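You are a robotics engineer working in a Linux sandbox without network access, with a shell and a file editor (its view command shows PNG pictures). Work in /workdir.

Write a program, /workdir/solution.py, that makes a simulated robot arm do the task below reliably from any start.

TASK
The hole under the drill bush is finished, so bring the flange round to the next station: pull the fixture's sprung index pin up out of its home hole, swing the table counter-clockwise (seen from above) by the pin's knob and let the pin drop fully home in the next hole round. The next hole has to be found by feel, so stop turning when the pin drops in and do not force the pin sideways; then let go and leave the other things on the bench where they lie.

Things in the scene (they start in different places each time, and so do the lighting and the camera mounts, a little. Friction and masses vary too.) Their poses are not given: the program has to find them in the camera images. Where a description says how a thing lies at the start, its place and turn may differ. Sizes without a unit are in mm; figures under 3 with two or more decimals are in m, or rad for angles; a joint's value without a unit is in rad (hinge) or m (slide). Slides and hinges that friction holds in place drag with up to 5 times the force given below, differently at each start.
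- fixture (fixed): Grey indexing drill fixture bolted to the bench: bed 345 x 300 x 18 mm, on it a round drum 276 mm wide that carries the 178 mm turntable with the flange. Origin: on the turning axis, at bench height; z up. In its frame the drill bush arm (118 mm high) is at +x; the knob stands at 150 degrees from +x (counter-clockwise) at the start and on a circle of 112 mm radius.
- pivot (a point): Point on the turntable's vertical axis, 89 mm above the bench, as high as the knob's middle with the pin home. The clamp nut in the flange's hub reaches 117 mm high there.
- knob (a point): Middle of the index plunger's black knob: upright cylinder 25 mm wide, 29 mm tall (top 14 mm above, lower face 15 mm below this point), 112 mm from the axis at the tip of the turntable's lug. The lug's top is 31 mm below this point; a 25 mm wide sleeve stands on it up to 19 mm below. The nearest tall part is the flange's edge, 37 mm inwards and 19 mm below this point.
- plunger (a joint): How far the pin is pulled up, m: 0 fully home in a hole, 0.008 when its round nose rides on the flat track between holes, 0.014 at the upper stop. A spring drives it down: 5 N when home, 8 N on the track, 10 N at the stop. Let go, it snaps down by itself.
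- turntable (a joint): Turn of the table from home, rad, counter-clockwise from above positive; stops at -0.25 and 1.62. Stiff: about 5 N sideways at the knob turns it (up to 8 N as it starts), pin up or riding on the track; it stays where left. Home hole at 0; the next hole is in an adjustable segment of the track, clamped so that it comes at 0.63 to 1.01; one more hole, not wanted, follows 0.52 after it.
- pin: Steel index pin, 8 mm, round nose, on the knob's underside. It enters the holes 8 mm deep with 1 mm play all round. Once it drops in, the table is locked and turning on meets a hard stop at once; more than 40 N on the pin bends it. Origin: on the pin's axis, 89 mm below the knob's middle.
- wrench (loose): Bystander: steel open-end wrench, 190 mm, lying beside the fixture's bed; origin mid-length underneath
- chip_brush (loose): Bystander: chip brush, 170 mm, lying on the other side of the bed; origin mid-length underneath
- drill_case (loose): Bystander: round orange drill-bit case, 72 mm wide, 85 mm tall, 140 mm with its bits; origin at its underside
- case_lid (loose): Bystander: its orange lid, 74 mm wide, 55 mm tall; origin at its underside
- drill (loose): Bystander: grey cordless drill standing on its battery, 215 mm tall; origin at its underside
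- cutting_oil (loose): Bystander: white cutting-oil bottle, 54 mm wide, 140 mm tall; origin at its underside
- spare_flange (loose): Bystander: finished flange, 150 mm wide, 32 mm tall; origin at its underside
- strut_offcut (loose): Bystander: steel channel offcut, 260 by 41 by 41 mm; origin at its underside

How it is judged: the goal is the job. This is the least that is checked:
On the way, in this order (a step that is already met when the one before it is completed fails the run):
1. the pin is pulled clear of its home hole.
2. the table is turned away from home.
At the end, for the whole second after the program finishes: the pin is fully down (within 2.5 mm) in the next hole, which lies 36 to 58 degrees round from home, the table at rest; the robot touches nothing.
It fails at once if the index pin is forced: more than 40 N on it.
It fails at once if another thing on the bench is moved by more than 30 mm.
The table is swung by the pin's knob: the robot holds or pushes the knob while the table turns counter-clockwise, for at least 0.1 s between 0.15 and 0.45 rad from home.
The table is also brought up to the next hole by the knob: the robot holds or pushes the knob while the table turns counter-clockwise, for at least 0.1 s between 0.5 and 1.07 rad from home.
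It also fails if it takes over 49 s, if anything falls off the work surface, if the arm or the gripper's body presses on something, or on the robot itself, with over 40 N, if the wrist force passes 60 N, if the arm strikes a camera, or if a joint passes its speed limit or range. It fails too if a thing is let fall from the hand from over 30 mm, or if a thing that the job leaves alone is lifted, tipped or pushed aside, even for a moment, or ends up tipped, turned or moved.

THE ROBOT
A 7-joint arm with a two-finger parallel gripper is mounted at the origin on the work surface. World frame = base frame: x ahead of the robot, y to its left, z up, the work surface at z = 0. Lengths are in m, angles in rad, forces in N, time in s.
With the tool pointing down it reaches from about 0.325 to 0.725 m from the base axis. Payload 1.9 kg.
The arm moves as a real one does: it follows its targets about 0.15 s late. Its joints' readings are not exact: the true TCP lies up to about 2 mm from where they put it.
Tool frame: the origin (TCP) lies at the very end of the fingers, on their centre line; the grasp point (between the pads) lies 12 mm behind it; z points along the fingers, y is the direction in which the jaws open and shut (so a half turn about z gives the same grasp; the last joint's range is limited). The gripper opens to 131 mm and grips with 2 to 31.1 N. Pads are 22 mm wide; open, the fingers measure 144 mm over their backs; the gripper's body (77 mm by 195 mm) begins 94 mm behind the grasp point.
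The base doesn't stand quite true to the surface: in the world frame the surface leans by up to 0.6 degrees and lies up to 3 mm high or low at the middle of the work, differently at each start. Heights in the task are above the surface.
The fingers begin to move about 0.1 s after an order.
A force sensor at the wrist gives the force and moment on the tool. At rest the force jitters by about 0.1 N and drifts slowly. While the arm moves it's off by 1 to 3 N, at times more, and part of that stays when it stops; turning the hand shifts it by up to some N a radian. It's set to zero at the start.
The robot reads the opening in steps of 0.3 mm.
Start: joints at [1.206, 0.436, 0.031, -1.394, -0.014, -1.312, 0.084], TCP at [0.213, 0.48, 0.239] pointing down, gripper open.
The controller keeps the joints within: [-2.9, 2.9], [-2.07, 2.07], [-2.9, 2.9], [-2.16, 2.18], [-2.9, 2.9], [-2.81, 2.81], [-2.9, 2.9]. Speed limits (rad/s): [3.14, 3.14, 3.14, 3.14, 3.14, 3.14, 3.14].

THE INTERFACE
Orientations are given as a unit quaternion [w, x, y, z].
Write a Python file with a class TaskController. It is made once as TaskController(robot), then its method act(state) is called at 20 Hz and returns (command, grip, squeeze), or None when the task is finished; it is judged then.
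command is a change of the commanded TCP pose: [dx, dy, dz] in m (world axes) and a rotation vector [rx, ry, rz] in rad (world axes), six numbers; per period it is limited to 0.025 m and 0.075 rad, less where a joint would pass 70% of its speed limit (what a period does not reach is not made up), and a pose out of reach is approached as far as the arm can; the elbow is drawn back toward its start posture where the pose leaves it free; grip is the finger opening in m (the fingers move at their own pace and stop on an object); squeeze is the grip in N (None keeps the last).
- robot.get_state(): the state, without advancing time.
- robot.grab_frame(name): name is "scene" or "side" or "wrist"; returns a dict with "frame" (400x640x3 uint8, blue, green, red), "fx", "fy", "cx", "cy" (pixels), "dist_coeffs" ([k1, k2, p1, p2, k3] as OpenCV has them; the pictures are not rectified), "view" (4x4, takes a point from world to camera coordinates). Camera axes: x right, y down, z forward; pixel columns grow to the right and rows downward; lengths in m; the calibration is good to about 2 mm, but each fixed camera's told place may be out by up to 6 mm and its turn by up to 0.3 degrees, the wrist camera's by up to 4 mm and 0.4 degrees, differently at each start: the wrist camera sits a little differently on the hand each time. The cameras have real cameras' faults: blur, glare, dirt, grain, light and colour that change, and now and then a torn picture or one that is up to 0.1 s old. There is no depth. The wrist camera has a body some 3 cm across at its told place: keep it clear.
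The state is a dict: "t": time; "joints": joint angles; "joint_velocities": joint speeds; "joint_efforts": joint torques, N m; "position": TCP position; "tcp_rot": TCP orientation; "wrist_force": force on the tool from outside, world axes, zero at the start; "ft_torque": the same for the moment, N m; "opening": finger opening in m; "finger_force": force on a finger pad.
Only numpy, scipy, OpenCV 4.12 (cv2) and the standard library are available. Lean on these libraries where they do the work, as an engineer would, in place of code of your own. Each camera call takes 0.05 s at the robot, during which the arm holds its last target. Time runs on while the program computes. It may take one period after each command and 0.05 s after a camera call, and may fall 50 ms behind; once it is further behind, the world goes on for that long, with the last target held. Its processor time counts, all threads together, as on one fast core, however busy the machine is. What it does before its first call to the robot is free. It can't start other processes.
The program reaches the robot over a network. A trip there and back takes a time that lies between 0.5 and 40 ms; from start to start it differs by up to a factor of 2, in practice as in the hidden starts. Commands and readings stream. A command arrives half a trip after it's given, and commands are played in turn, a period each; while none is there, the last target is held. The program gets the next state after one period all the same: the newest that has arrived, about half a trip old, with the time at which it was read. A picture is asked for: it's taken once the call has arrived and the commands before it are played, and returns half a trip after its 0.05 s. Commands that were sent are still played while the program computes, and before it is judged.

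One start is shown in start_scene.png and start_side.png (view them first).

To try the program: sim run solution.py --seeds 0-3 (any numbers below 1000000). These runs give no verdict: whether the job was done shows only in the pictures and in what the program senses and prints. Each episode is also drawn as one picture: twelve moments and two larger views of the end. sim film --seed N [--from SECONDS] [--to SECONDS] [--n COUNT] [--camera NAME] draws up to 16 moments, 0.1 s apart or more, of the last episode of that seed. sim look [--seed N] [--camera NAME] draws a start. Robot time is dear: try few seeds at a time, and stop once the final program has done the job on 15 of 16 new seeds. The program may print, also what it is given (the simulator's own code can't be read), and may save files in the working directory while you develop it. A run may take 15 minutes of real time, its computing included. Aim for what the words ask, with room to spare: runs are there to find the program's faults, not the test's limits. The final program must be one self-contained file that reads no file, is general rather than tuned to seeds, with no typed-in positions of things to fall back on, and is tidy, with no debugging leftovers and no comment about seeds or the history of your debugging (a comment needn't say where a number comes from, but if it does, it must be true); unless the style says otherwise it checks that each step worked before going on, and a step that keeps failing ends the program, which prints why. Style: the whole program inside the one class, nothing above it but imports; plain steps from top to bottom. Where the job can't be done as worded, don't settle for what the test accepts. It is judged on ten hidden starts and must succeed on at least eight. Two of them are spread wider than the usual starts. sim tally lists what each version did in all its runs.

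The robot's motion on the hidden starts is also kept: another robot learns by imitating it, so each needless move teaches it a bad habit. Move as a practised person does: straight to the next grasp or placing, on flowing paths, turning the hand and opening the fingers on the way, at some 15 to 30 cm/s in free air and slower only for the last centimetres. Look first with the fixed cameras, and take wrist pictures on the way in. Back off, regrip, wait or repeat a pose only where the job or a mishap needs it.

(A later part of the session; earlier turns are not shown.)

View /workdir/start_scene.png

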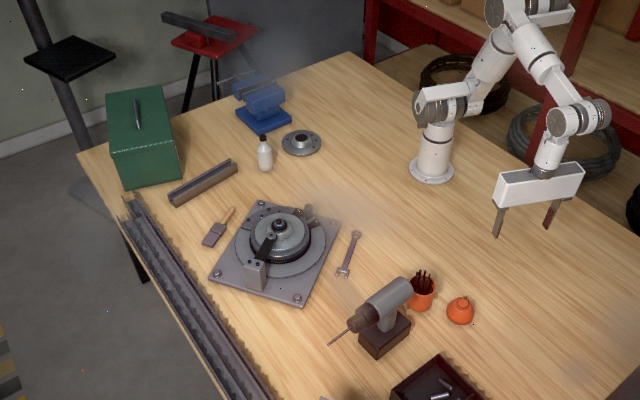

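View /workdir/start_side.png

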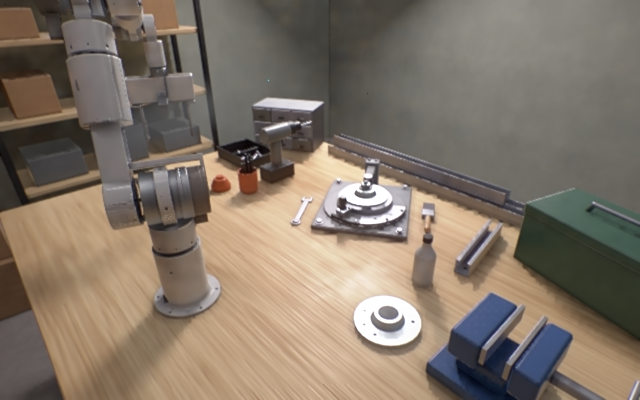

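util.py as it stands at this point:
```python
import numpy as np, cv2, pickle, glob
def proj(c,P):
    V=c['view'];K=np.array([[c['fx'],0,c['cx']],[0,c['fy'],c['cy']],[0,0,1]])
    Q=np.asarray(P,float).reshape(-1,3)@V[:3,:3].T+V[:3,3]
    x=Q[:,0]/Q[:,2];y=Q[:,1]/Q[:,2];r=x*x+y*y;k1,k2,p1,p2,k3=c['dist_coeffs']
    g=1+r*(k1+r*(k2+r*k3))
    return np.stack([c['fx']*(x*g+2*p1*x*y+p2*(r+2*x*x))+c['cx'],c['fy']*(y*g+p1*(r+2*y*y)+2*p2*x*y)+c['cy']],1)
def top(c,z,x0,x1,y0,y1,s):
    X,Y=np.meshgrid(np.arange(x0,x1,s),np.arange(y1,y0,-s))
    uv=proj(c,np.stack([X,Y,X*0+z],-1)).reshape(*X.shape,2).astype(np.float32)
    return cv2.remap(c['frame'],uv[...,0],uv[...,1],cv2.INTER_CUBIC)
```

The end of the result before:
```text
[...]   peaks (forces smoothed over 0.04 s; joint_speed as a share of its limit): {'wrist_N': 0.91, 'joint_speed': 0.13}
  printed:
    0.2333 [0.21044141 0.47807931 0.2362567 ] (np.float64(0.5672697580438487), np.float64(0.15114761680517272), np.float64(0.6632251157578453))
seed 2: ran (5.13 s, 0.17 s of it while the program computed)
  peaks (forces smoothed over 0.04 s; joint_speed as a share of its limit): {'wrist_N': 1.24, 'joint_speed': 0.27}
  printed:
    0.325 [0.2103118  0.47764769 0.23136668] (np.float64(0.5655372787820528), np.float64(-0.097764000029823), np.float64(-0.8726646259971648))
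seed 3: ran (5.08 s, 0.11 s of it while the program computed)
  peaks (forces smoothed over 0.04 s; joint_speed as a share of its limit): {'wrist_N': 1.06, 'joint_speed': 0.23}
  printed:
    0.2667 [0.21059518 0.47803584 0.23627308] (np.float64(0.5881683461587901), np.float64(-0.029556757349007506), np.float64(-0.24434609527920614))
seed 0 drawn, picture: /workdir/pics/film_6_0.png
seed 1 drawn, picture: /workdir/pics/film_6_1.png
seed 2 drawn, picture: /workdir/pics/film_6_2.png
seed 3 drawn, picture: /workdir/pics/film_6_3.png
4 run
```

```bash
cd /workdir; python3 -c "
from util import *
from scipy.spatial.transform import Rotation as Rot
np.set_printoptions(precision=4,suppress=True,linewidth=200)
o=[]
for f in sorted(glob.glob('d/hover*pkl')):
    d=pickle.load(open(f,'rb'));print(f,d['est'])
    o.append(np.hstack([d['pics'][i]['frame'] for i in (0,2,5)]))
    for p in d['pics']:
        V=p['view'];C=-V[:3,:3].T@V[:3,3]
        r=[]
        for k in ('before','after'):
            st=p[k];R=Rot.from_quat(st['tcp_rot'],scalar_first=True)
            r+=[round(st['t'],3),R.inv().apply(C-st['position'])]
        print(*r,st['position'],p['cmd'])
    print(V[:3,:3]@R.as_matrix())
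cv2.imwrite('pics/z.png',np.vstack(o))
for l in d['log']: print(round(l['t'],3),l['position'],l['cmd'],l['wrist_force'],round(l['opening'],4))
"
```

View /workdir/pics/z.png

```text
d/hover_1799214582222.pkl (np.float64(0.5672697580438487), np.float64(0.15114761680517272), np.float64(0.6632251157578453))
2.033 [ 0.0616 -0.0389 -0.1826] 2.083 [ 0.0569 -0.0493 -0.1862] [0.4205 0.1895 0.2155] [0.4281 0.175  0.2055]
2.383 [ 0.0676 -0.0232 -0.1782] 2.433 [ 0.0652 -0.0276 -0.1835] [0.4452 0.1562 0.1879] [0.4478 0.1474 0.1761]
2.683 [ 0.0676 -0.0232 -0.1782] 2.733 [ 0.0667 -0.0251 -0.1834] [0.4548 0.1428 0.1615] [0.4546 0.138  0.1501]
2.983 [ 0.0676 -0.0232 -0.1782] 3.033 [ 0.0675 -0.0236 -0.182 ] [0.4578 0.1386 0.139 ] [0.4563 0.1357 0.1306]
3.633 [ 0.0676 -0.0232 -0.1782] 3.692 [ 0.0676 -0.0233 -0.1782] [0.4585 0.1375 0.1271] [0.4564 0.1356 0.125 ]
3.692 [ 0.0676 -0.0232 -0.1782] 3.742 [ 0.0676 -0.0233 -0.1782] [0.4585 0.1375 0.1271] [0.4564 0.1356 0.125 ]
[[ 0.0002  1.      0.0001]
 [-0.9725  0.0002 -0.2328]
 [-0.2328 -0.0001  0.9725]]
d/hover_1799214582784.pkl (np.float64(0.5375137063920704), np.float64(0.04078523867580631), np.float64(-0.03490658503988659))
2.067 [ 0.0676 -0.0232 -0.1782] 2.117 [ 0.0587 -0.0325 -0.1818] [0.4087 0.1601 0.2169] [0.4158 0.1436 0.2024]
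2.417 [ 0.0676 -0.0232 -0.1782] 2.467 [ 0.063  -0.0262 -0.1832] [0.4326 0.123  0.1914] [0.4345 0.1132 0.1742]
2.717 [ 0.0676 -0.0232 -0.1782] 2.775 [ 0.0655 -0.0245 -0.1841] [0.4415 0.108  0.1645] [0.4409 0.1028 0.1492]
3.025 [ 0.0676 -0.0232 -0.1782] 3.075 [ 0.0673 -0.0234 -0.1819] [0.4442 0.1037 0.1433] [0.4425 0.1003 0.1304]
3.675 [ 0.0676 -0.0232 -0.1782] 3.725 [ 0.0676 -0.0232 -0.1782] [0.4448 0.1025 0.1319] [0.4425 0.1001 0.125 ]
3.725 [ 0.0676 -0.0232 -0.1782] 3.775 [ 0.0676 -0.0233 -0.1782] [0.4448 0.1025 0.132 ] [0.4425 0.1001 0.125 ]
[[ 0.0002  1.      0.0001]
 [-0.9725  0.0002 -0.2327]
 [-0.2327 -0.      0.9725]]
d/hover_1799214583706.pkl (np.float64(0.5881683461587901), np.float64(-0.029556757349007506), np.float64(-0.24434609527920614))
2.067 [ 0.0676 -0.0232 -0.1782] 2.117 [ 0.0562 -0.0327 -0.182 ] [0.4634 0.116  0.2152] [0.4734 0.0977 0.2055]
2.417 [ 0.0676 -0.0232 -0.1782] 2.467 [ 0.0616 -0.0258 -0.1833] [0.4927 0.0726 0.1882] [0.4973 0.0632 0.1761]
2.717 [ 0.0676 -0.0232 -0.1782] 2.767 [ 0.0652 -0.0242 -0.1836] [0.505  0.0566 0.1617] [0.5055 0.0513 0.1501]
3.017 [ 0.0676 -0.0232 -0.1782] 3.075 [ 0.0671 -0.0234 -0.1827] [0.5089 0.0512 0.1384] [0.5075 0.0484 0.1306]
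3.675 [ 0.0676 -0.0232 -0.1782] 3.725 [ 0.0676 -0.0232 -0.1782] [0.5096 0.0502 0.1271] [0.5076 0.0482 0.125 ]
3.725 [ 0.0676 -0.0232 -0.1782] 3.775 [ 0.0676 -0.0233 -0.1782] [0.5096 0.0502 0.1272] [0.5076 0.0482 0.125 ]
[[ 0.0002  1.      0.0001]
 [-0.9725  0.0002 -0.2327]
 [-0.2327 -0.      0.9725]]
d/hover_1799214583914.pkl (np.float64(0.5655372787820528), np.float64(-0.097764000029823), np.float64(-0.8726646259971648))
2.125 [ 0.0698 -0.0216 -0.1776] 2.183 [ 0.0542 -0.0318 -0.1821] [0.4972 0.0844 0.2157] [0.5074 0.0661 0.2023]
2.483 [ 0.0676 -0.0232 -0.1782] 2.533 [ 0.0608 -0.0247 -0.1832] [0.529  0.0394 0.1902] [0.5344 0.0287 0.1741]
2.783 [ 0.0676 -0.0232 -0.1782] 2.833 [ 0.0648 -0.0237 -0.1833] [0.5436 0.0218 0.1655] [0.5437 0.0158 0.1492]
3.083 [ 0.0676 -0.0232 -0.1782] 3.133 [ 0.0671 -0.0234 -0.182 ] [0.5476 0.016  0.1435] [0.546  0.0127 0.1304]
3.733 [ 0.0676 -0.0232 -0.1782] 3.783 [ 0.0676 -0.0232 -0.1782] [0.5483 0.0149 0.1321] [0.5461 0.0125 0.125 ]
3.783 [ 0.0676 -0.0232 -0.1782] 3.833 [ 0.0675 -0.0233 -0.1782] [0.5483 0.0149 0.1321] [0.5461 0.0125 0.125 ]
[[ 0.0002  1.      0.0001]
 [-0.9726  0.0002 -0.2327]
 [-0.2327 -0.      0.9726]]
0.0 [0.2103 0.4777 0.2314] [0.2108 0.477  0.2314] [0. 0. 0.] 0.1312
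0.375 [0.2104 0.4777 0.2315] [0.2122 0.475  0.2314] [ 0.0597 -0.1097 -0.0837] 0.1312
0.425 [0.2107 0.4782 0.2313] [0.2145 0.4719 0.2314] [ 0.0192  0.4254 -0.3461] 0.1312
0.475 [0.2109 0.4776 0.2317] [0.2177 0.4675 0.2314] [-0.0262  0.3295 -0.6881] 0.1312
0.525 [0.2121 0.4767 0.2336] [0.2216 0.462  0.2314] [-0.2562 -0.1156  0.1067] 0.1309
0.575 [0.2141 0.4751 0.2353] [0.2264 0.4553 0.2314] [-0.2558  0.7049  0.5785] 0.1309
0.625 [0.2168 0.4719 0.2361] [0.2319 0.4477 0.2315] [-0.5728  0.7712  0.3406] 0.1309
0.675 [0.2204 0.4673 0.2367] [0.2382 0.439  0.2315] [-0.2893  0.7781 -0.2785] 0.1309
0.725 [0.2248 0.4617 0.2372] [0.2451 0.4295 0.2316] [-0.4125  0.0619  0.317 ] 0.1309
0.775 [0.23   0.455  0.2377] [0.2527 0.419  0.2317] [-0.3449 -0.2039  0.5422] 0.1305
0.825 [0.2359 0.4473 0.2381] [0.2608 0.4077 0.2318] [0.2082 0.3757 0.8763] 0.1302
0.875 [0.2425 0.4385 0.2385] [0.2695 0.3957 0.2319] [1.0121 0.0042 0.5059] 0.1298
0.925 [0.2497 0.4289 0.2388] [0.2787 0.3829 0.2321] [-0.3834  0.1495  0.7166] 0.1291
0.975 [0.2575 0.4184 0.239 ] [0.2884 0.3695 0.2322] [-0.2713  0.4431  1.6028] 0.1281
1.025 [0.2658 0.4071 0.2393] [0.2984 0.3556 0.2323] [0.0607 0.0797 0.7919] 0.127
1.075 [0.2746 0.395  0.2395] [0.3089 0.3411 0.2324] [-0.3067 -0.5392  0.368 ] 0.126
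1.125 [0.2839 0.3823 0.2397] [0.3196 0.3263 0.2325] [-0.0899  0.1949  0.4257] 0.1242
1.175 [0.2936 0.369  0.2399] [0.3305 0.3111 0.2325] [-1.1709 -0.416  -0.1446] 0.1225
1.225 [0.3037 0.3551 0.2401] [0.3417 0.2956 0.2325] [-1.1026 -1.1821  0.2011] 0.1208
1.275 [0.3141 0.3407 0.2402] [0.353  0.28   0.2323] [-1.019  -1.3905  1.0913] 0.1183
1.325 [0.3248 0.326  0.2403] [0.3644 0.2643 0.2321] [-0.4357 -1.1287 -0.8499] 0.1159
1.375 [0.3357 0.3109 0.2404] [0.3757 0.2485 0.2317] [-0.3583 -1.1123 -1.1462] 0.1131
1.425 [0.3467 0.2956 0.2405] [0.3871 0.2328 0.2312] [-0.1353 -1.1235 -1.6303] 0.1099
1.475 [0.358  0.28   0.2407] [0.3983 0.2172 0.2305] [ 0.7801  0.266  -1.3017] 0.1068
1.525 [0.3688 0.264  0.2402] [0.4094 0.2019 0.2296] [ 0.422  -0.0279 -1.6975] 0.1037
1.575 [0.38   0.2484 0.2396] [0.4203 0.1868 0.2285] [-0.6416  0.7437  0.2795] 0.1002
1.625 [0.3912 0.233  0.239 ] [0.4309 0.1721 0.2272] [ 0.3585 -0.5223 -0.9203] 0.0967
1.675 [0.4025 0.2177 0.2383] [0.4412 0.1579 0.2256] [ 0.1878  0.0052 -0.2225] 0.0928
1.725 [0.4135 0.2025 0.2373] [0.4511 0.1441 0.2237] [ 0.0405 -1.173  -0.6995] 0.0893
1.775 [0.4241 0.1875 0.2361] [0.4606 0.1309 0.2215] [-0.2562 -0.6831 -0.2327] 0.0855
1.825 [0.4346 0.173  0.2346] [0.4697 0.1184 0.2191] [ 0.6938  0.0511 -0.9683] 0.082
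1.875 [0.4447 0.1588 0.2329] [0.4783 0.1064 0.2163] [-0.4477 -0.7947  1.1498] 0.0782
1.925 [0.4544 0.1452 0.2309] [0.4864 0.0952 0.2133] [-2.0033 -0.7724  0.5487] 0.075
1.975 [0.4638 0.1321 0.2286] [0.494  0.0847 0.2099] [-1.418   0.5878 -0.89  ] 0.0719
2.025 [0.4727 0.1196 0.226 ] [0.501  0.075  0.2063] [-1.1132  0.8811 -0.1111] 0.0688
2.075 [0.4811 0.1077 0.2231] [0.5074 0.0661 0.2023] [ 0.352  -0.4007 -0.7305] 0.066
2.125 [0.4889 0.0966 0.2199] [0.5133 0.0579 0.1981] [-0.654   0.144  -0.1278] 0.0635
2.233 [0.5026 0.0752 0.2121] [0.5186 0.0506 0.1937] [ 0.0586 -0.7911 -0.7689] 0.0597
2.283 [0.506  0.07   0.2098] [0.5234 0.044  0.189 ] [-0.1747 -0.6097 -0.2142] 0.059
2.333 [0.5113 0.0655 0.2077] [0.5276 0.0381 0.1842] [-0.2938  1.1608  0.3125] 0.0579
2.383 [0.5163 0.0582 0.2041] [0.5313 0.0331 0.1792] [-1.5239 -0.2054  0.2584] 0.0572
2.433 [0.5207 0.0506 0.1997] [0.5344 0.0287 0.1741] [-1.0955 -0.4003  0.3469] 0.0565
2.483 [0.525  0.0445 0.195 ] [0.5371 0.025  0.169 ] [-0.7036 -0.4257  0.3156] 0.0562
2.583 [0.5318 0.0344 0.1855] [0.5393 0.0219 0.1639] [-0.3274 -0.4805 -0.1269] 0.0562
2.633 [0.5338 0.0313 0.1823] [0.5412 0.0194 0.1589] [-0.8935 -0.8944  0.0863] 0.0558
2.683 [0.537  0.0295 0.1794] [0.5426 0.0174 0.1539] [-1.0705  0.1818  0.4158] 0.0558
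2.733 [0.5397 0.027  0.1752] [0.5437 0.0158 0.1492] [-0.1106  0.4104 -0.5906] 0.0558
2.783 [0.5421 0.0241 0.1705] [0.5446 0.0146 0.1447] [-0.3271  0.1803 -0.6696] 0.0558
2.883 [0.5444 0.02   0.161 ] [0.5452 0.0138 0.1405] [-0.963   0.0712 -0.451 ] 0.0558
2.933 [0.5451 0.019  0.1577] [0.5456 0.0132 0.1367] [-0.8603  0.2096 -0.2455] 0.0558
2.983 [0.5464 0.0183 0.1549] [0.5458 0.0129 0.1333] [-0.4834 -0.1716  0.4828] 0.0558
3.033 [0.5472 0.0173 0.1513] [0.546  0.0127 0.1304] [-0.2426 -0.29    0.673 ] 0.0558
3.083 [0.5474 0.0165 0.1473] [0.5461 0.0126 0.1281] [-0.3704 -0.1228  0.0877] 0.0558
3.183 [0.5476 0.0157 0.1405] [0.5461 0.0125 0.1264] [-0.352  -0.3515 -0.0097] 0.0558
3.233 [0.5478 0.0155 0.1386] [0.5461 0.0125 0.1254] [-0.4921 -0.81   -0.0408] 0.0558
3.283 [0.5483 0.0153 0.1371] [0.5461 0.0125 0.125 ] [-0.299  -0.229   0.0534] 0.0558
3.333 [0.5484 0.0152 0.1355] [0.5461 0.0125 0.125 ] [-0.2589 -0.3614  0.2994] 0.0558
3.383 [0.5482 0.0151 0.134 ] [0.5461 0.0125 0.125 ] [-0.5858 -0.2613  0.2263] 0.0558
3.433 [0.5482 0.0151 0.1329] [0.5461 0.0125 0.125 ] [-0.4841  0.0126  0.1383] 0.0558
3.483 [0.5481 0.015  0.132 ] [0.5461 0.0125 0.125 ] [-0.4635  0.0284  0.086 ] 0.0558
3.533 [0.548  0.015  0.1316] [0.5461 0.0125 0.125 ] [-0.2464 -0.1821 -0.0553] 0.0558
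3.583 [0.5482 0.0149 0.1317] [0.5461 0.0125 0.125 ] [-0.5247 -0.3094  0.12  ] 0.0558
3.633 [0.5483 0.0149 0.1319] [0.5461 0.0125 0.125 ] [-0.4148 -0.1714  0.2799] 0.0558
3.683 [0.5484 0.0149 0.132 ] [0.5461 0.0125 0.125 ] [-0.5853 -0.4558  0.3838] 0.0558
3.733 [0.5483 0.0149 0.132 ] [0.5461 0.0125 0.125 ] [-0.4966 -0.3133  0.3146] 0.0558
```

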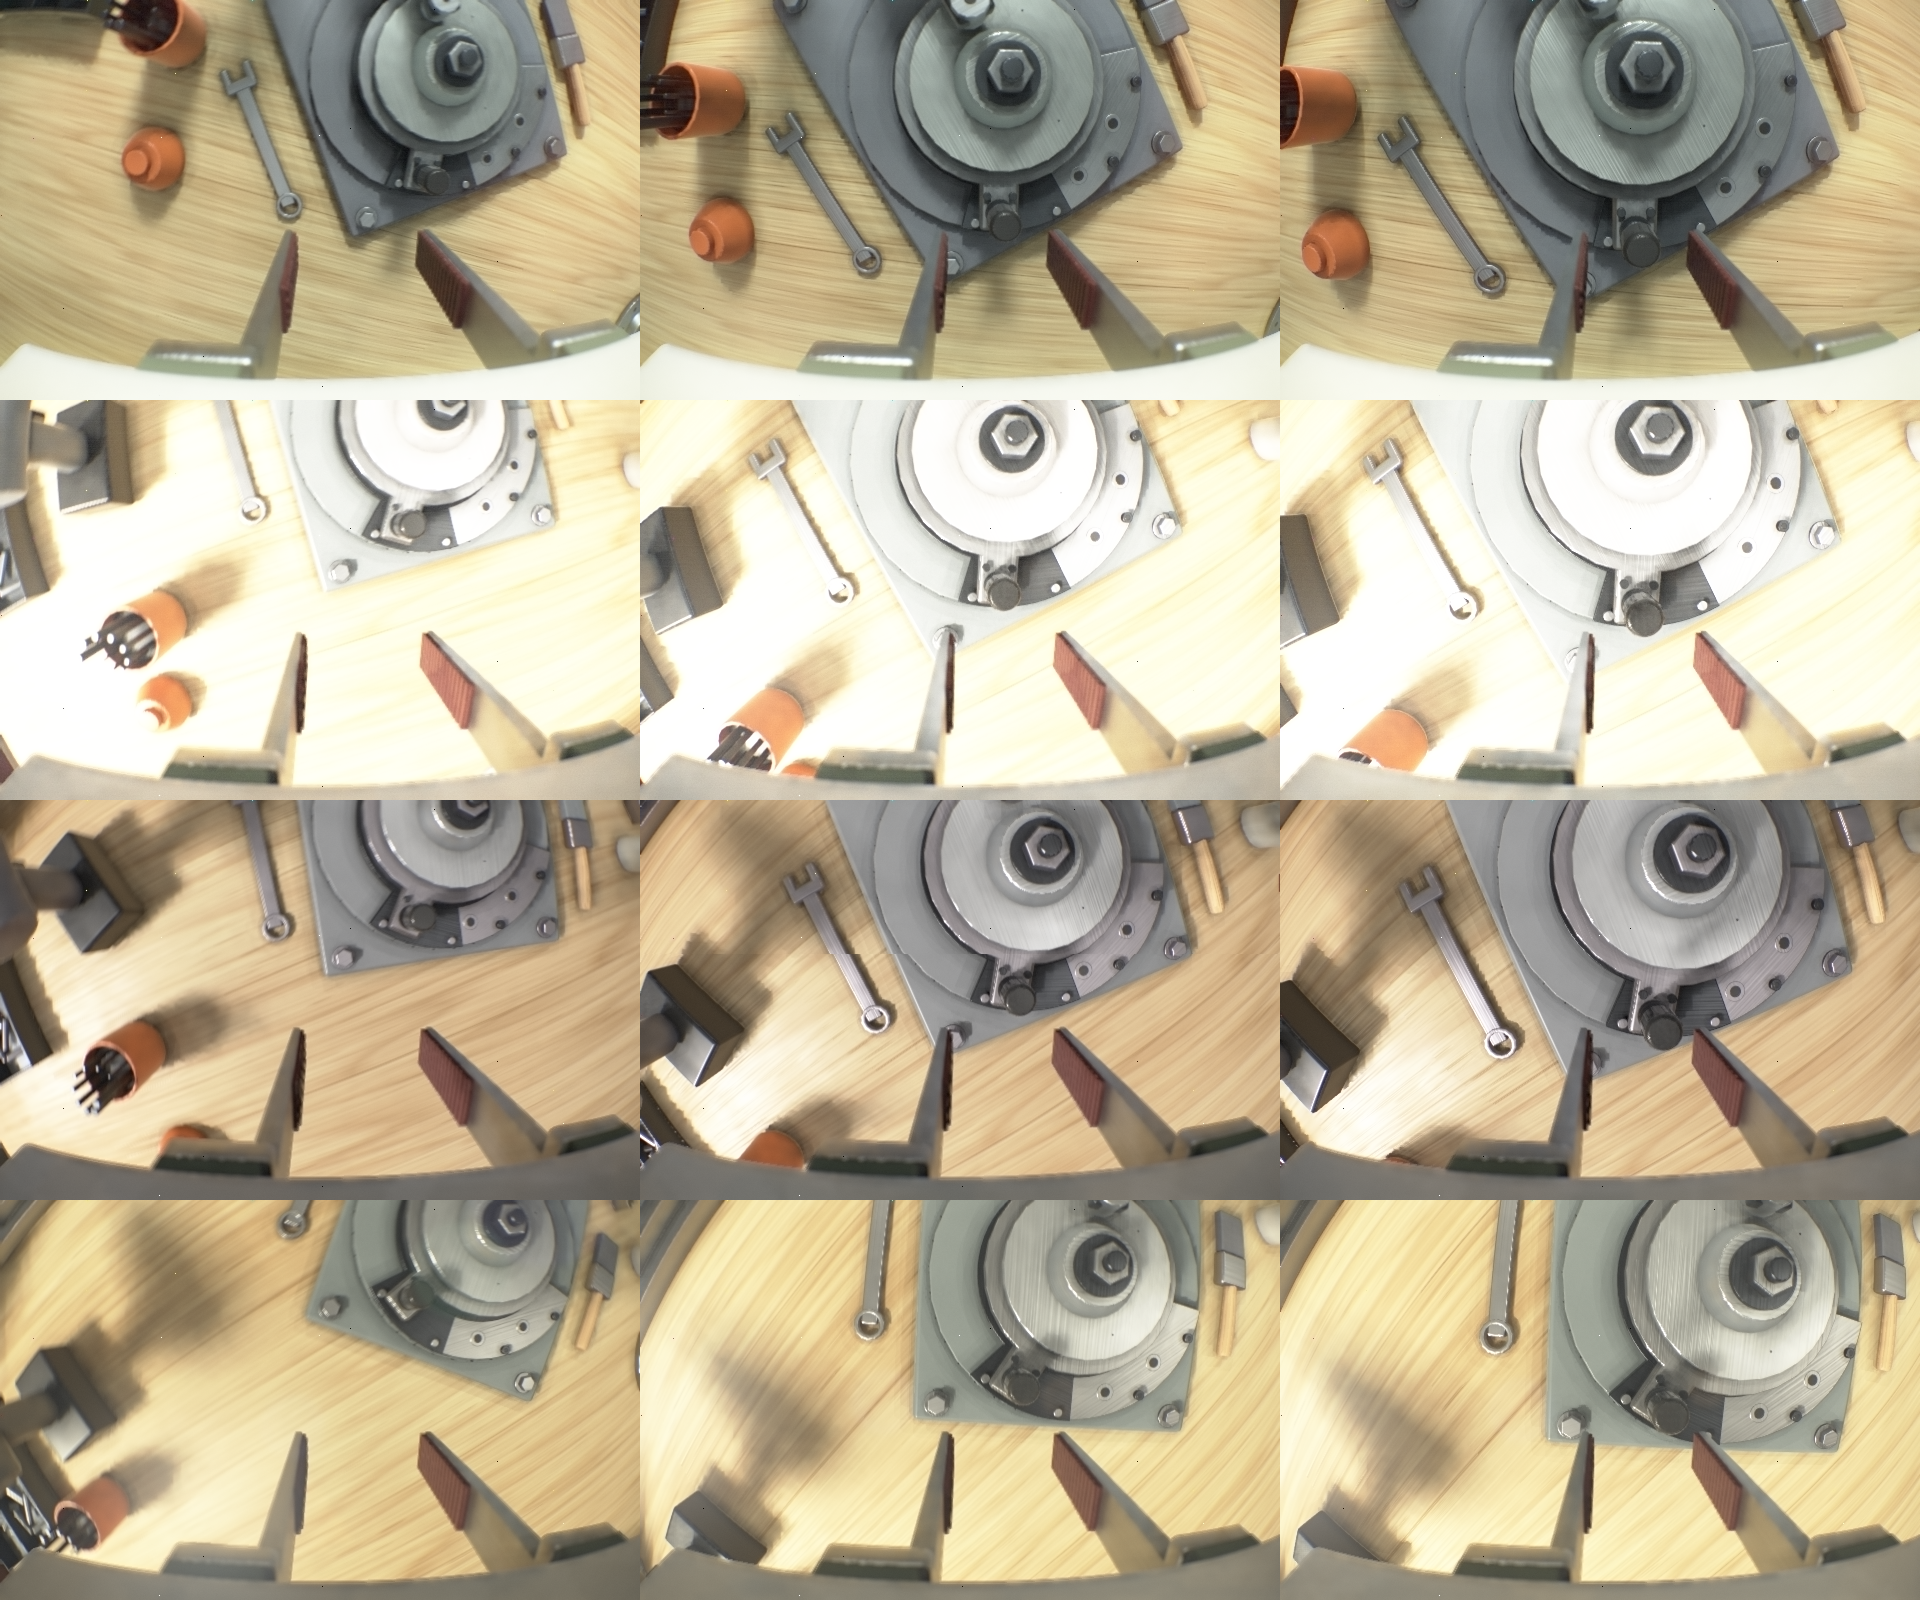

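```bash
cd /workdir; python3 -c "
from util import *
o=[]
for f in sorted(glob.glob('d/hover*pkl')):
    d=pickle.load(open(f,'rb'))
    o.append(cv2.resize(d['pics'][5]['frame'][0:340,170:600],None,fx=2.3,fy=2.3,interpolation=cv2.INTER_CUBIC))
cv2.imwrite('pics/z.png',np.vstack([np.hstack(o[:2]),np.hstack(o[2:])]))
"
```

View /workdir/pics/z.png

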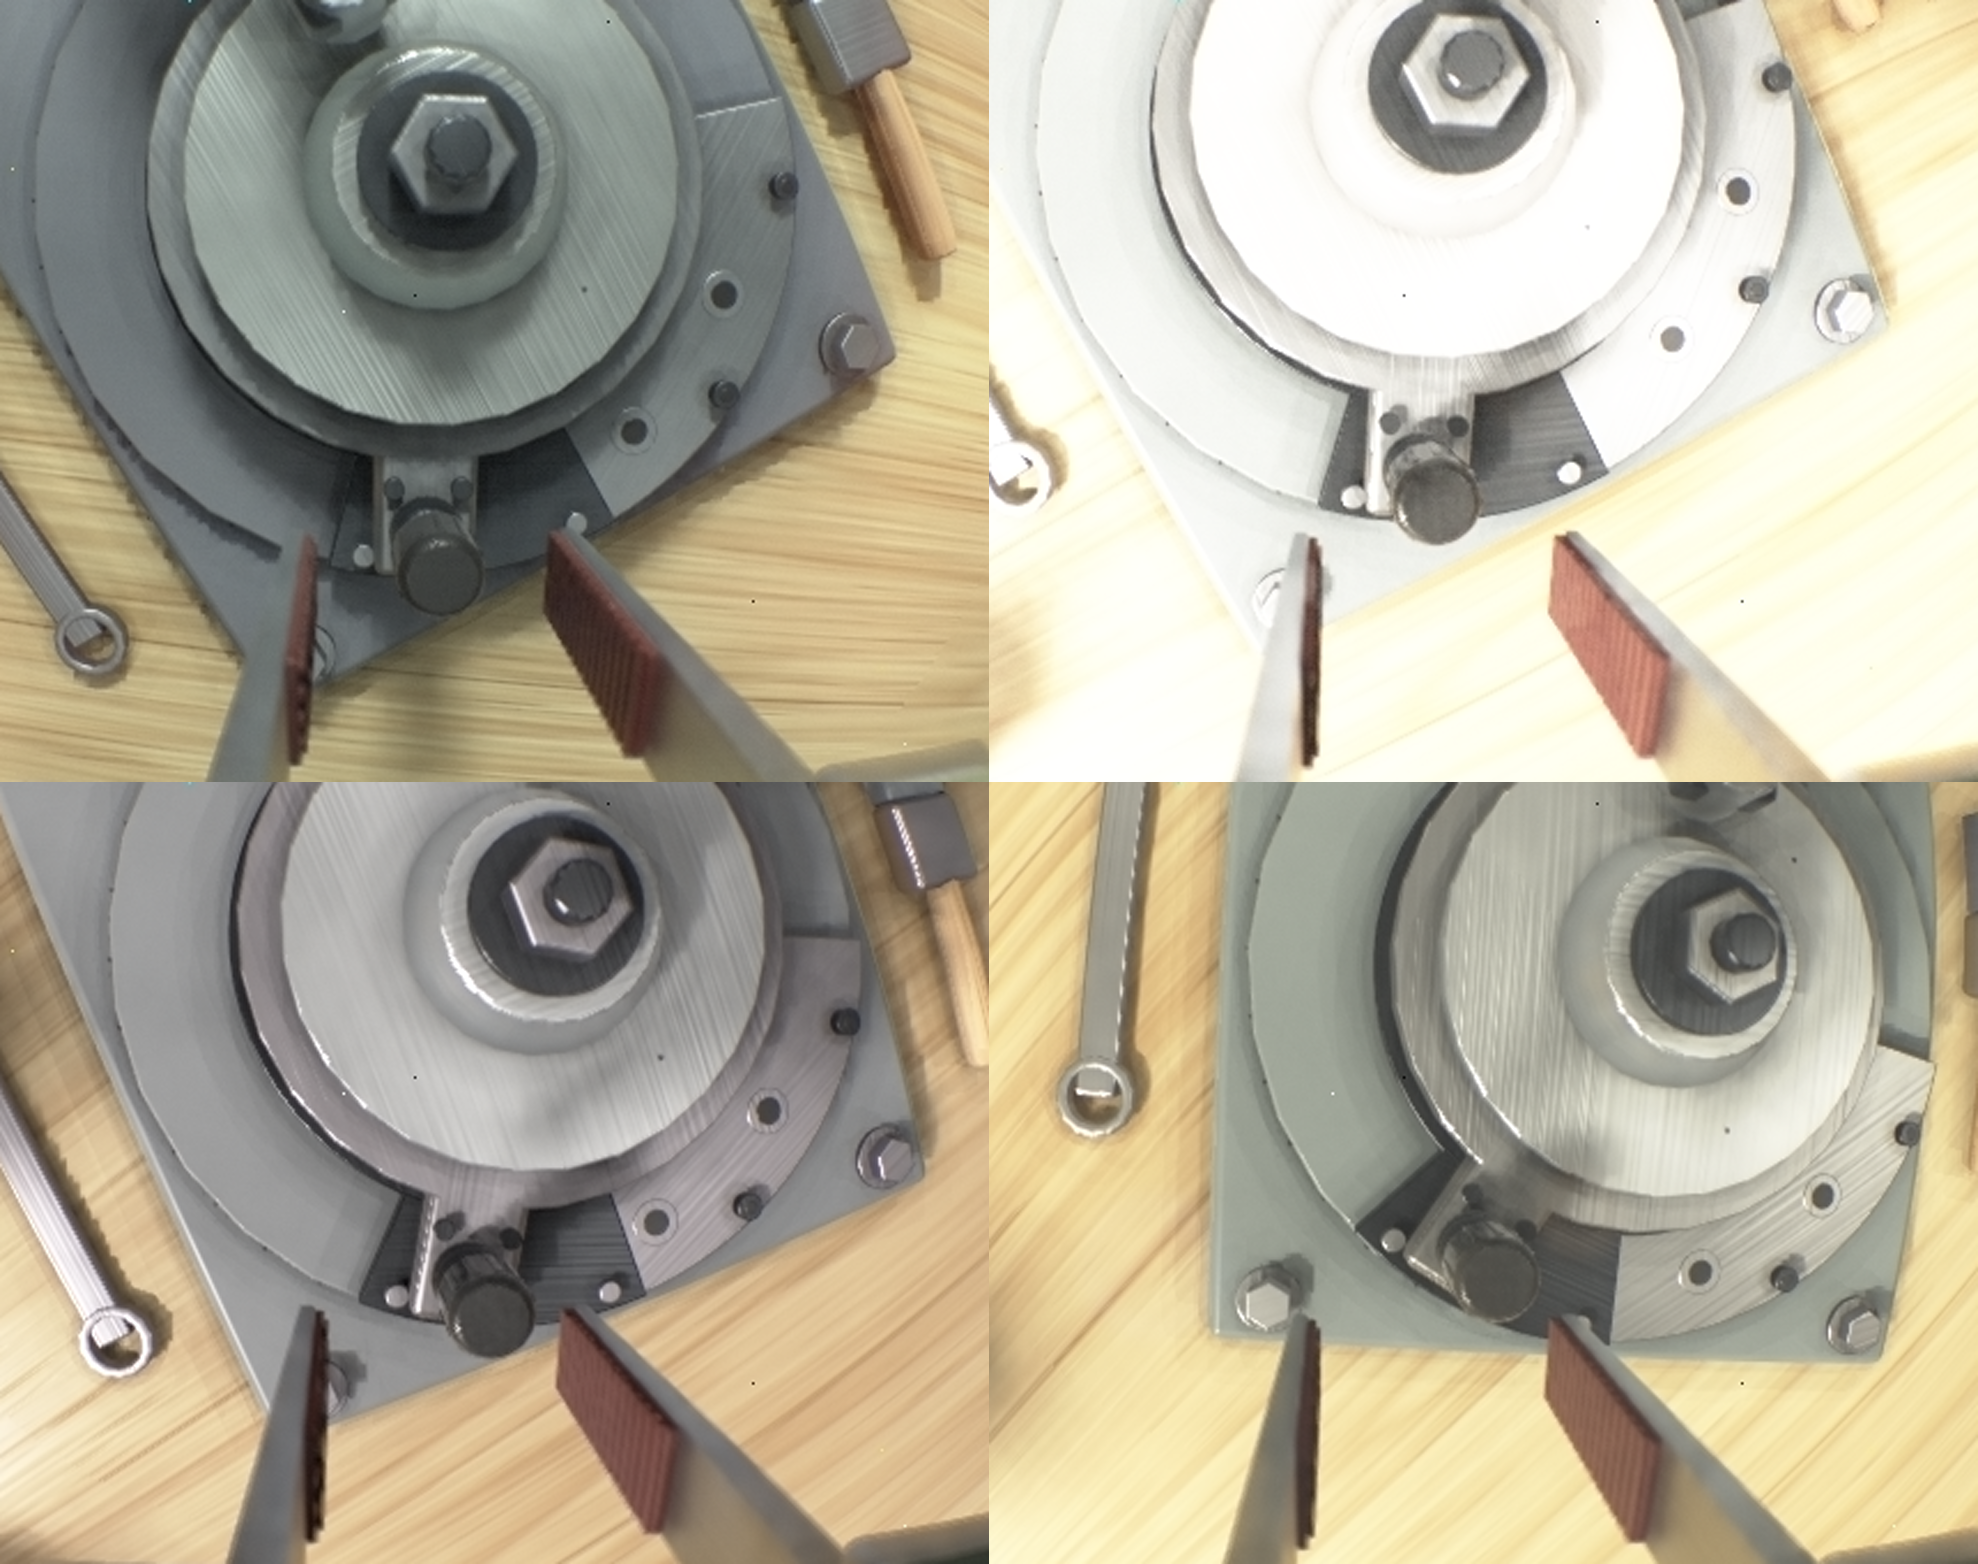

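```bash
cd /workdir; cat > fit.py <<'E'
from util import *
import time
np.set_printoptions(precision=4,suppress=True,linewidth=200)
K=.112*np.array([np.cos(np.radians(150)),np.sin(np.radians(150))])
RIMS=[(0,0,.138,.034,56),(0,0,.089,.058,48),(0,0,.075,.070,56),(0,0,.023,.094,32),(*K,.0125,.103,24)]
BED=(-.15,.195,.15,.018)
def model(rims=RIMS,bed=BED):
    P=[];T=[];L=[]
    for i,(x,y,r,z,n) in enumerate(rims):
        a=np.linspace(0,2*np.pi,n,endpoint=False)
        P.append(np.c_[x+r*np.cos(a),y+r*np.sin(a),np.full(n,z)]);T.append(np.c_[-np.sin(a),np.cos(a),0*a]);L+=[i]*n
    x0,x1,y,z=bed
    C=np.array([[x0,-y,z],[x1,-y,z],[x1,y,z],[x0,y,z]])
    for i,(a,b) in enumerate(zip(C,np.roll(C,-1,0))):
        P.append(np.linspace(a,b,30)[1:-1]);T.append(np.tile((b-a)/np.linalg.norm(b-a),(28,1)));L+=[10+i]*28
    return np.vstack(P),np.vstack(T),np.array(L)
def place(P,q):
    c,s=np.cos(q[3]),np.sin(q[3])
    return P@np.array([[c,s,0],[-s,c,0],[0,0,1]])+q[:3]
def profiles(c,im,P,T,q,W):
    uv=proj(c,place(P,q));t=proj(c,place(P+1e-3*T,q))-uv;t/=np.linalg.norm(t,axis=1)[:,None];n=np.c_[t[:,1],-t[:,0]]
    J=np.stack([((proj(c,place(P,q+1e-4*e))-uv)*n).sum(1)/1e-4 for e in np.eye(4)],1)
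    s=np.arange(-W-1,W+1.01,.5)
    S=sum(cv2.remap(im,(uv[:,None]+s[None,:,None]*n[:,None]+k*t[:,None]).astype(np.float32),None,cv2.INTER_LINEAR,borderMode=cv2.BORDER_REPLICATE) for k in (-2,0,2))/3
    G=np.linalg.norm(S[:,4:]-S[:,:-4],axis=2)
    ok=(uv>4).all(1)&(uv<[635,395]).all(1)
    return uv,n,J,G,s[2:-2],ok
def fit(c,q,P,T,span=(.016,.1)):
    im=cv2.GaussianBlur(np.log(c['frame'].astype(np.float32)+20),(0,0),.8)
    q=np.array(q,float)
    if span:
        uv,n,J,G,s,ok=profiles(c,im,P,T,q,50)
        G=G/(G+.15);G-=cv2.blur(G,(25,1));G=G[ok];J=J[ok]
        g=np.linspace(-1,1,17)
        D=np.stack(np.meshgrid(g*span[0],g*span[0],[0],g*span[1]),-1).reshape(-1,4)
        Gs=cv2.GaussianBlur(G,(9,1),2)
        idx=np.clip(np.rint((D@J.T-s[0])*2).astype(int),0,len(s)-1)
        sc=Gs[np.arange(len(G)),idx].mean(1);q=q+D[sc.argmax()]
    for W in (4,3,2):
        uv,n,J,G,s,ok=profiles(c,im,P,T,q,W)
        k=G.argmax(1);g=G.max(1);ok&=(k>0)&(k<len(s)-1)
        w=ok*g/(g+.15);e=s[k];d=np.zeros(4)
        for _ in range(5):
            ww=w/(1+((e-J@d)/.7)**2)
            d=np.linalg.solve(J.T@(J*ww[:,None])+np.diag([0,0,1e5,0]),J.T@(ww*e))
        q=q+d
    r=e-J@d
    return q,dict(uv=uv,n=n,e=e,r=r,w=w,ok=ok,g=g)
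if __name__=='__main__':
    P,T,L=model();o=[]
    for f in sorted(glob.glob('d/hover*pkl')):
        d=pickle.load(open(f,'rb'));x,y,a=d['est'];print(f,np.array(d['est']));row=[]
        for i,c in enumerate([d['fixed']['scene'],d['fixed']['side']]+d['pics']):
            t=time.process_time();q,I=fit(c,[x,y,0,a],P,T);t=time.process_time()-t
            print(q,round(t,3),[ (int(l),round(float(np.median(I['r'][(L==l)&I['ok']])),1)) for l in np.unique(L) if ((L==l)&I['ok']).sum()>5])
            if i in(2,7):
                im=cv2.resize(c['frame'][:300,170:640],None,fx=2,fy=2,interpolation=cv2.INTER_CUBIC)
                for u in proj(c,place(P,q)): cv2.circle(im,tuple(np.rint((u-[170,0])*2+.5).astype(int)),1,(0,0,255),-1)
                row.append(im)
        o.append(np.hstack(row))
    cv2.imwrite('pics/z.png',np.vstack(o[:3]))
E
python3 fit.py
```

View /workdir/pics/z.png

```text
d/hover_1799214582222.pkl [0.5673 0.1511 0.6632]
[ 0.5615  0.1444 -0.0104  0.6418] 0.184 [(0, -0.1), (1, 0.4), (2, 0.4), (3, -0.3), (4, 0.3), (10, 0.9), (11, -0.7), (12, 0.8), (13, -0.4)]
[ 0.5597  0.1373 -0.0072  0.6454] 0.158 [(0, 0.4), (1, -0.1), (2, 0.4), (3, 0.1), (4, 1.0), (10, -0.1), (11, 0.9), (12, -0.1), (13, -0.0)]
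[ 0.5552  0.1453 -0.0051  0.6318] 0.126 [(0, 0.3), (1, -0.1), (2, -0.0), (3, -0.7), (4, -0.9), (10, 0.6), (12, 0.2), (13, -0.4)]
[ 0.555   0.1467 -0.0051  0.6318] 0.097 [(0, 0.4), (1, -0.1), (2, 0.1), (3, -0.9), (4, -0.6), (10, -0.2), (12, -0.2), (13, -0.4)]
[0.5541 0.1496 0.0006 0.6575] 0.11 [(0, 0.6), (1, 0.1), (2, -0.4), (3, 0.7), (4, 0.3), (10, 1.4), (12, -0.8), (13, 1.1)]
[ 0.5551  0.1467 -0.0025  0.6295] 0.109 [(0, 0.2), (1, -0.1), (2, 0.3), (3, -1.4), (4, -0.4), (10, -0.1), (12, -0.6), (13, -0.1)]
[ 0.5548  0.1471 -0.0037  0.6357] 0.098 [(0, -0.6), (1, 0.1), (2, 0.3), (3, -1.3), (4, -0.5), (10, -0.3), (12, -0.4), (13, -0.4)]
[ 0.5547  0.1471 -0.0039  0.6377] 0.108 [(0, -0.1), (1, -0.0), (2, 0.3), (3, -1.1), (4, -0.2), (10, -0.3), (12, -0.2), (13, -0.4)]
d/hover_1799214582784.pkl [ 0.5375  0.0408 -0.0349]
[ 0.5379  0.0344 -0.0002 -0.0239] 0.142 [(0, -0.5), (1, 0.0), (2, -0.0), (3, -0.0), (4, 0.5), (10, 0.5), (11, 0.5), (12, -0.0), (13, 0.0)]
[ 0.5502  0.0375 -0.0078 -0.0304] 0.157 [(0, 0.2), (1, -0.1), (2, -0.5), (3, 0.0), (4, 0.4), (10, 0.3), (11, 0.4), (12, -0.1), (13, -0.1)]
[ 0.5443  0.0357 -0.0022 -0.0342] 0.126 [(0, 0.1), (1, -0.2), (2, -0.4), (3, 0.1), (4, 0.1), (10, 1.4), (12, 0.0), (13, 0.4)]
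[ 0.5442  0.0377 -0.0012 -0.0175] 0.112 [(0, 0.5), (1, 0.0), (2, -0.1), (3, 0.1), (4, 0.3), (12, -0.1), (13, 0.8)]
[ 0.5439  0.0378 -0.0006 -0.0168] 0.126 [(0, 0.5), (1, 0.0), (2, -0.4), (3, -0.0), (4, 0.4), (12, -0.0), (13, 0.5)]
[ 0.5439  0.0378 -0.0005 -0.0161] 0.129 [(0, 0.5), (1, -0.0), (2, -0.0), (3, -0.5), (4, 0.5), (12, 0.0), (13, 0.5)]
[ 0.5439  0.0378 -0.0005 -0.016 ] 0.11 [(0, 0.5), (1, -0.0), (2, -0.1), (3, -0.1), (4, 0.5), (12, 0.0), (13, 0.9)]
[ 0.5439  0.0378 -0.0004 -0.0158] 0.094 [(0, 0.7), (1, -0.0), (2, -0.2), (3, 0.1), (4, 0.5), (12, -0.0), (13, 0.9)]
d/hover_1799214583706.pkl [ 0.5882 -0.0296 -0.2443]
[ 0.5868 -0.0371 -0.0008 -0.2359] 0.104 [(0, -0.0), (1, 0.0), (2, 0.0), (3, -0.0), (4, -0.5), (10, 0.0), (11, -1.6), (12, -0.0), (13, 0.5)]
[ 0.5765 -0.045  -0.0035 -0.2147] 0.127 [(0, 0.0), (1, -0.5), (2, -0.5), (3, 0.0), (4, 1.3), (10, 0.3), (11, -0.0), (12, -0.1), (13, -0.0)]
[ 0.5799 -0.0397 -0.0053 -0.2188] 0.105 [(0, 0.4), (1, -0.3), (2, 0.1), (3, -0.8), (4, -0.0), (12, -0.0), (13, -0.0)]
[ 0.5801 -0.0381 -0.0055 -0.2132] 0.093 [(0, 0.0), (1, -0.2), (2, 0.1), (3, -0.3), (4, -0.1), (12, -0.0), (13, 0.4)]
[ 0.5803 -0.0383 -0.0044 -0.1625] 0.082 [(0, 0.9), (1, -0.1), (2, -0.1), (3, -0.9), (4, -0.1), (10, -0.4), (12, 0.1), (13, -0.0)]
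[ 0.5803 -0.0381 -0.0039 -0.2137] 0.093 [(0, 0.3), (1, -0.2), (2, -0.2), (3, -0.8), (4, 0.2), (12, -0.1), (13, 0.9)]
[ 0.5805 -0.0383 -0.0034 -0.2119] 0.095 [(0, 0.8), (1, -0.1), (2, -0.3), (3, -0.5), (4, 0.1), (12, -0.0), (13, 1.0)]
[ 0.5805 -0.0383 -0.0033 -0.2119] 0.094 [(0, 0.5), (1, -0.2), (2, -0.2), (3, -0.5), (4, 0.1), (12, 0.1), (13, 0.8)]
d/hover_1799214583914.pkl [ 0.5655 -0.0978 -0.8727]
[ 0.5629 -0.1026 -0.0019 -0.8684] 0.128 [(0, 0.4), (1, 0.4), (2, 0.4), (3, -0.1), (4, 0.1), (10, 1.0), (11, -0.5), (12, -0.1), (13, -0.5)]
[ 0.5701 -0.111  -0.0067 -0.8695] 0.127 [(0, 0.1), (1, -0.5), (2, -0.4), (3, 0.4), (4, 0.3), (10, -0.1), (11, -0.1), (12, -0.1), (13, 0.8)]
[ 0.5554 -0.1103  0.     -0.867 ] 0.125 [(0, 0.6), (1, -0.1), (2, -0.1), (3, -1.0), (4, 0.0), (10, -0.2), (12, -0.2), (13, -0.2)]
[ 0.559  -0.115  -0.0015 -0.8597] 0.141 [(0, 0.4), (1, 0.1), (2, 0.0), (3, -0.2), (4, 0.7), (10, 0.9), (13, -0.4)]
[ 0.5582 -0.1155 -0.0036 -0.8525] 0.142 [(0, 0.2), (1, -0.0), (2, 0.0), (3, -1.1), (4, -0.6), (10, 0.8), (12, 0.2), (13, 0.1)]
[ 0.5579 -0.1156 -0.0043 -0.8541] 0.14 [(0, 0.2), (1, -0.2), (2, -0.3), (3, -1.1), (4, -0.4), (10, 0.8), (12, 0.4), (13, 0.2)]
[ 0.5586 -0.1155 -0.0033 -0.8588] 0.129 [(0, 0.2), (1, -0.3), (2, -0.2), (3, -0.5), (4, 0.1), (10, 0.9), (13, 0.4)]
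[ 0.5588 -0.1155 -0.003  -0.8593] 0.127 [(0, -0.0), (1, -0.3), (2, -0.1), (3, -0.6), (4, 0.7), (10, 1.0), (13, 0.3)]
```

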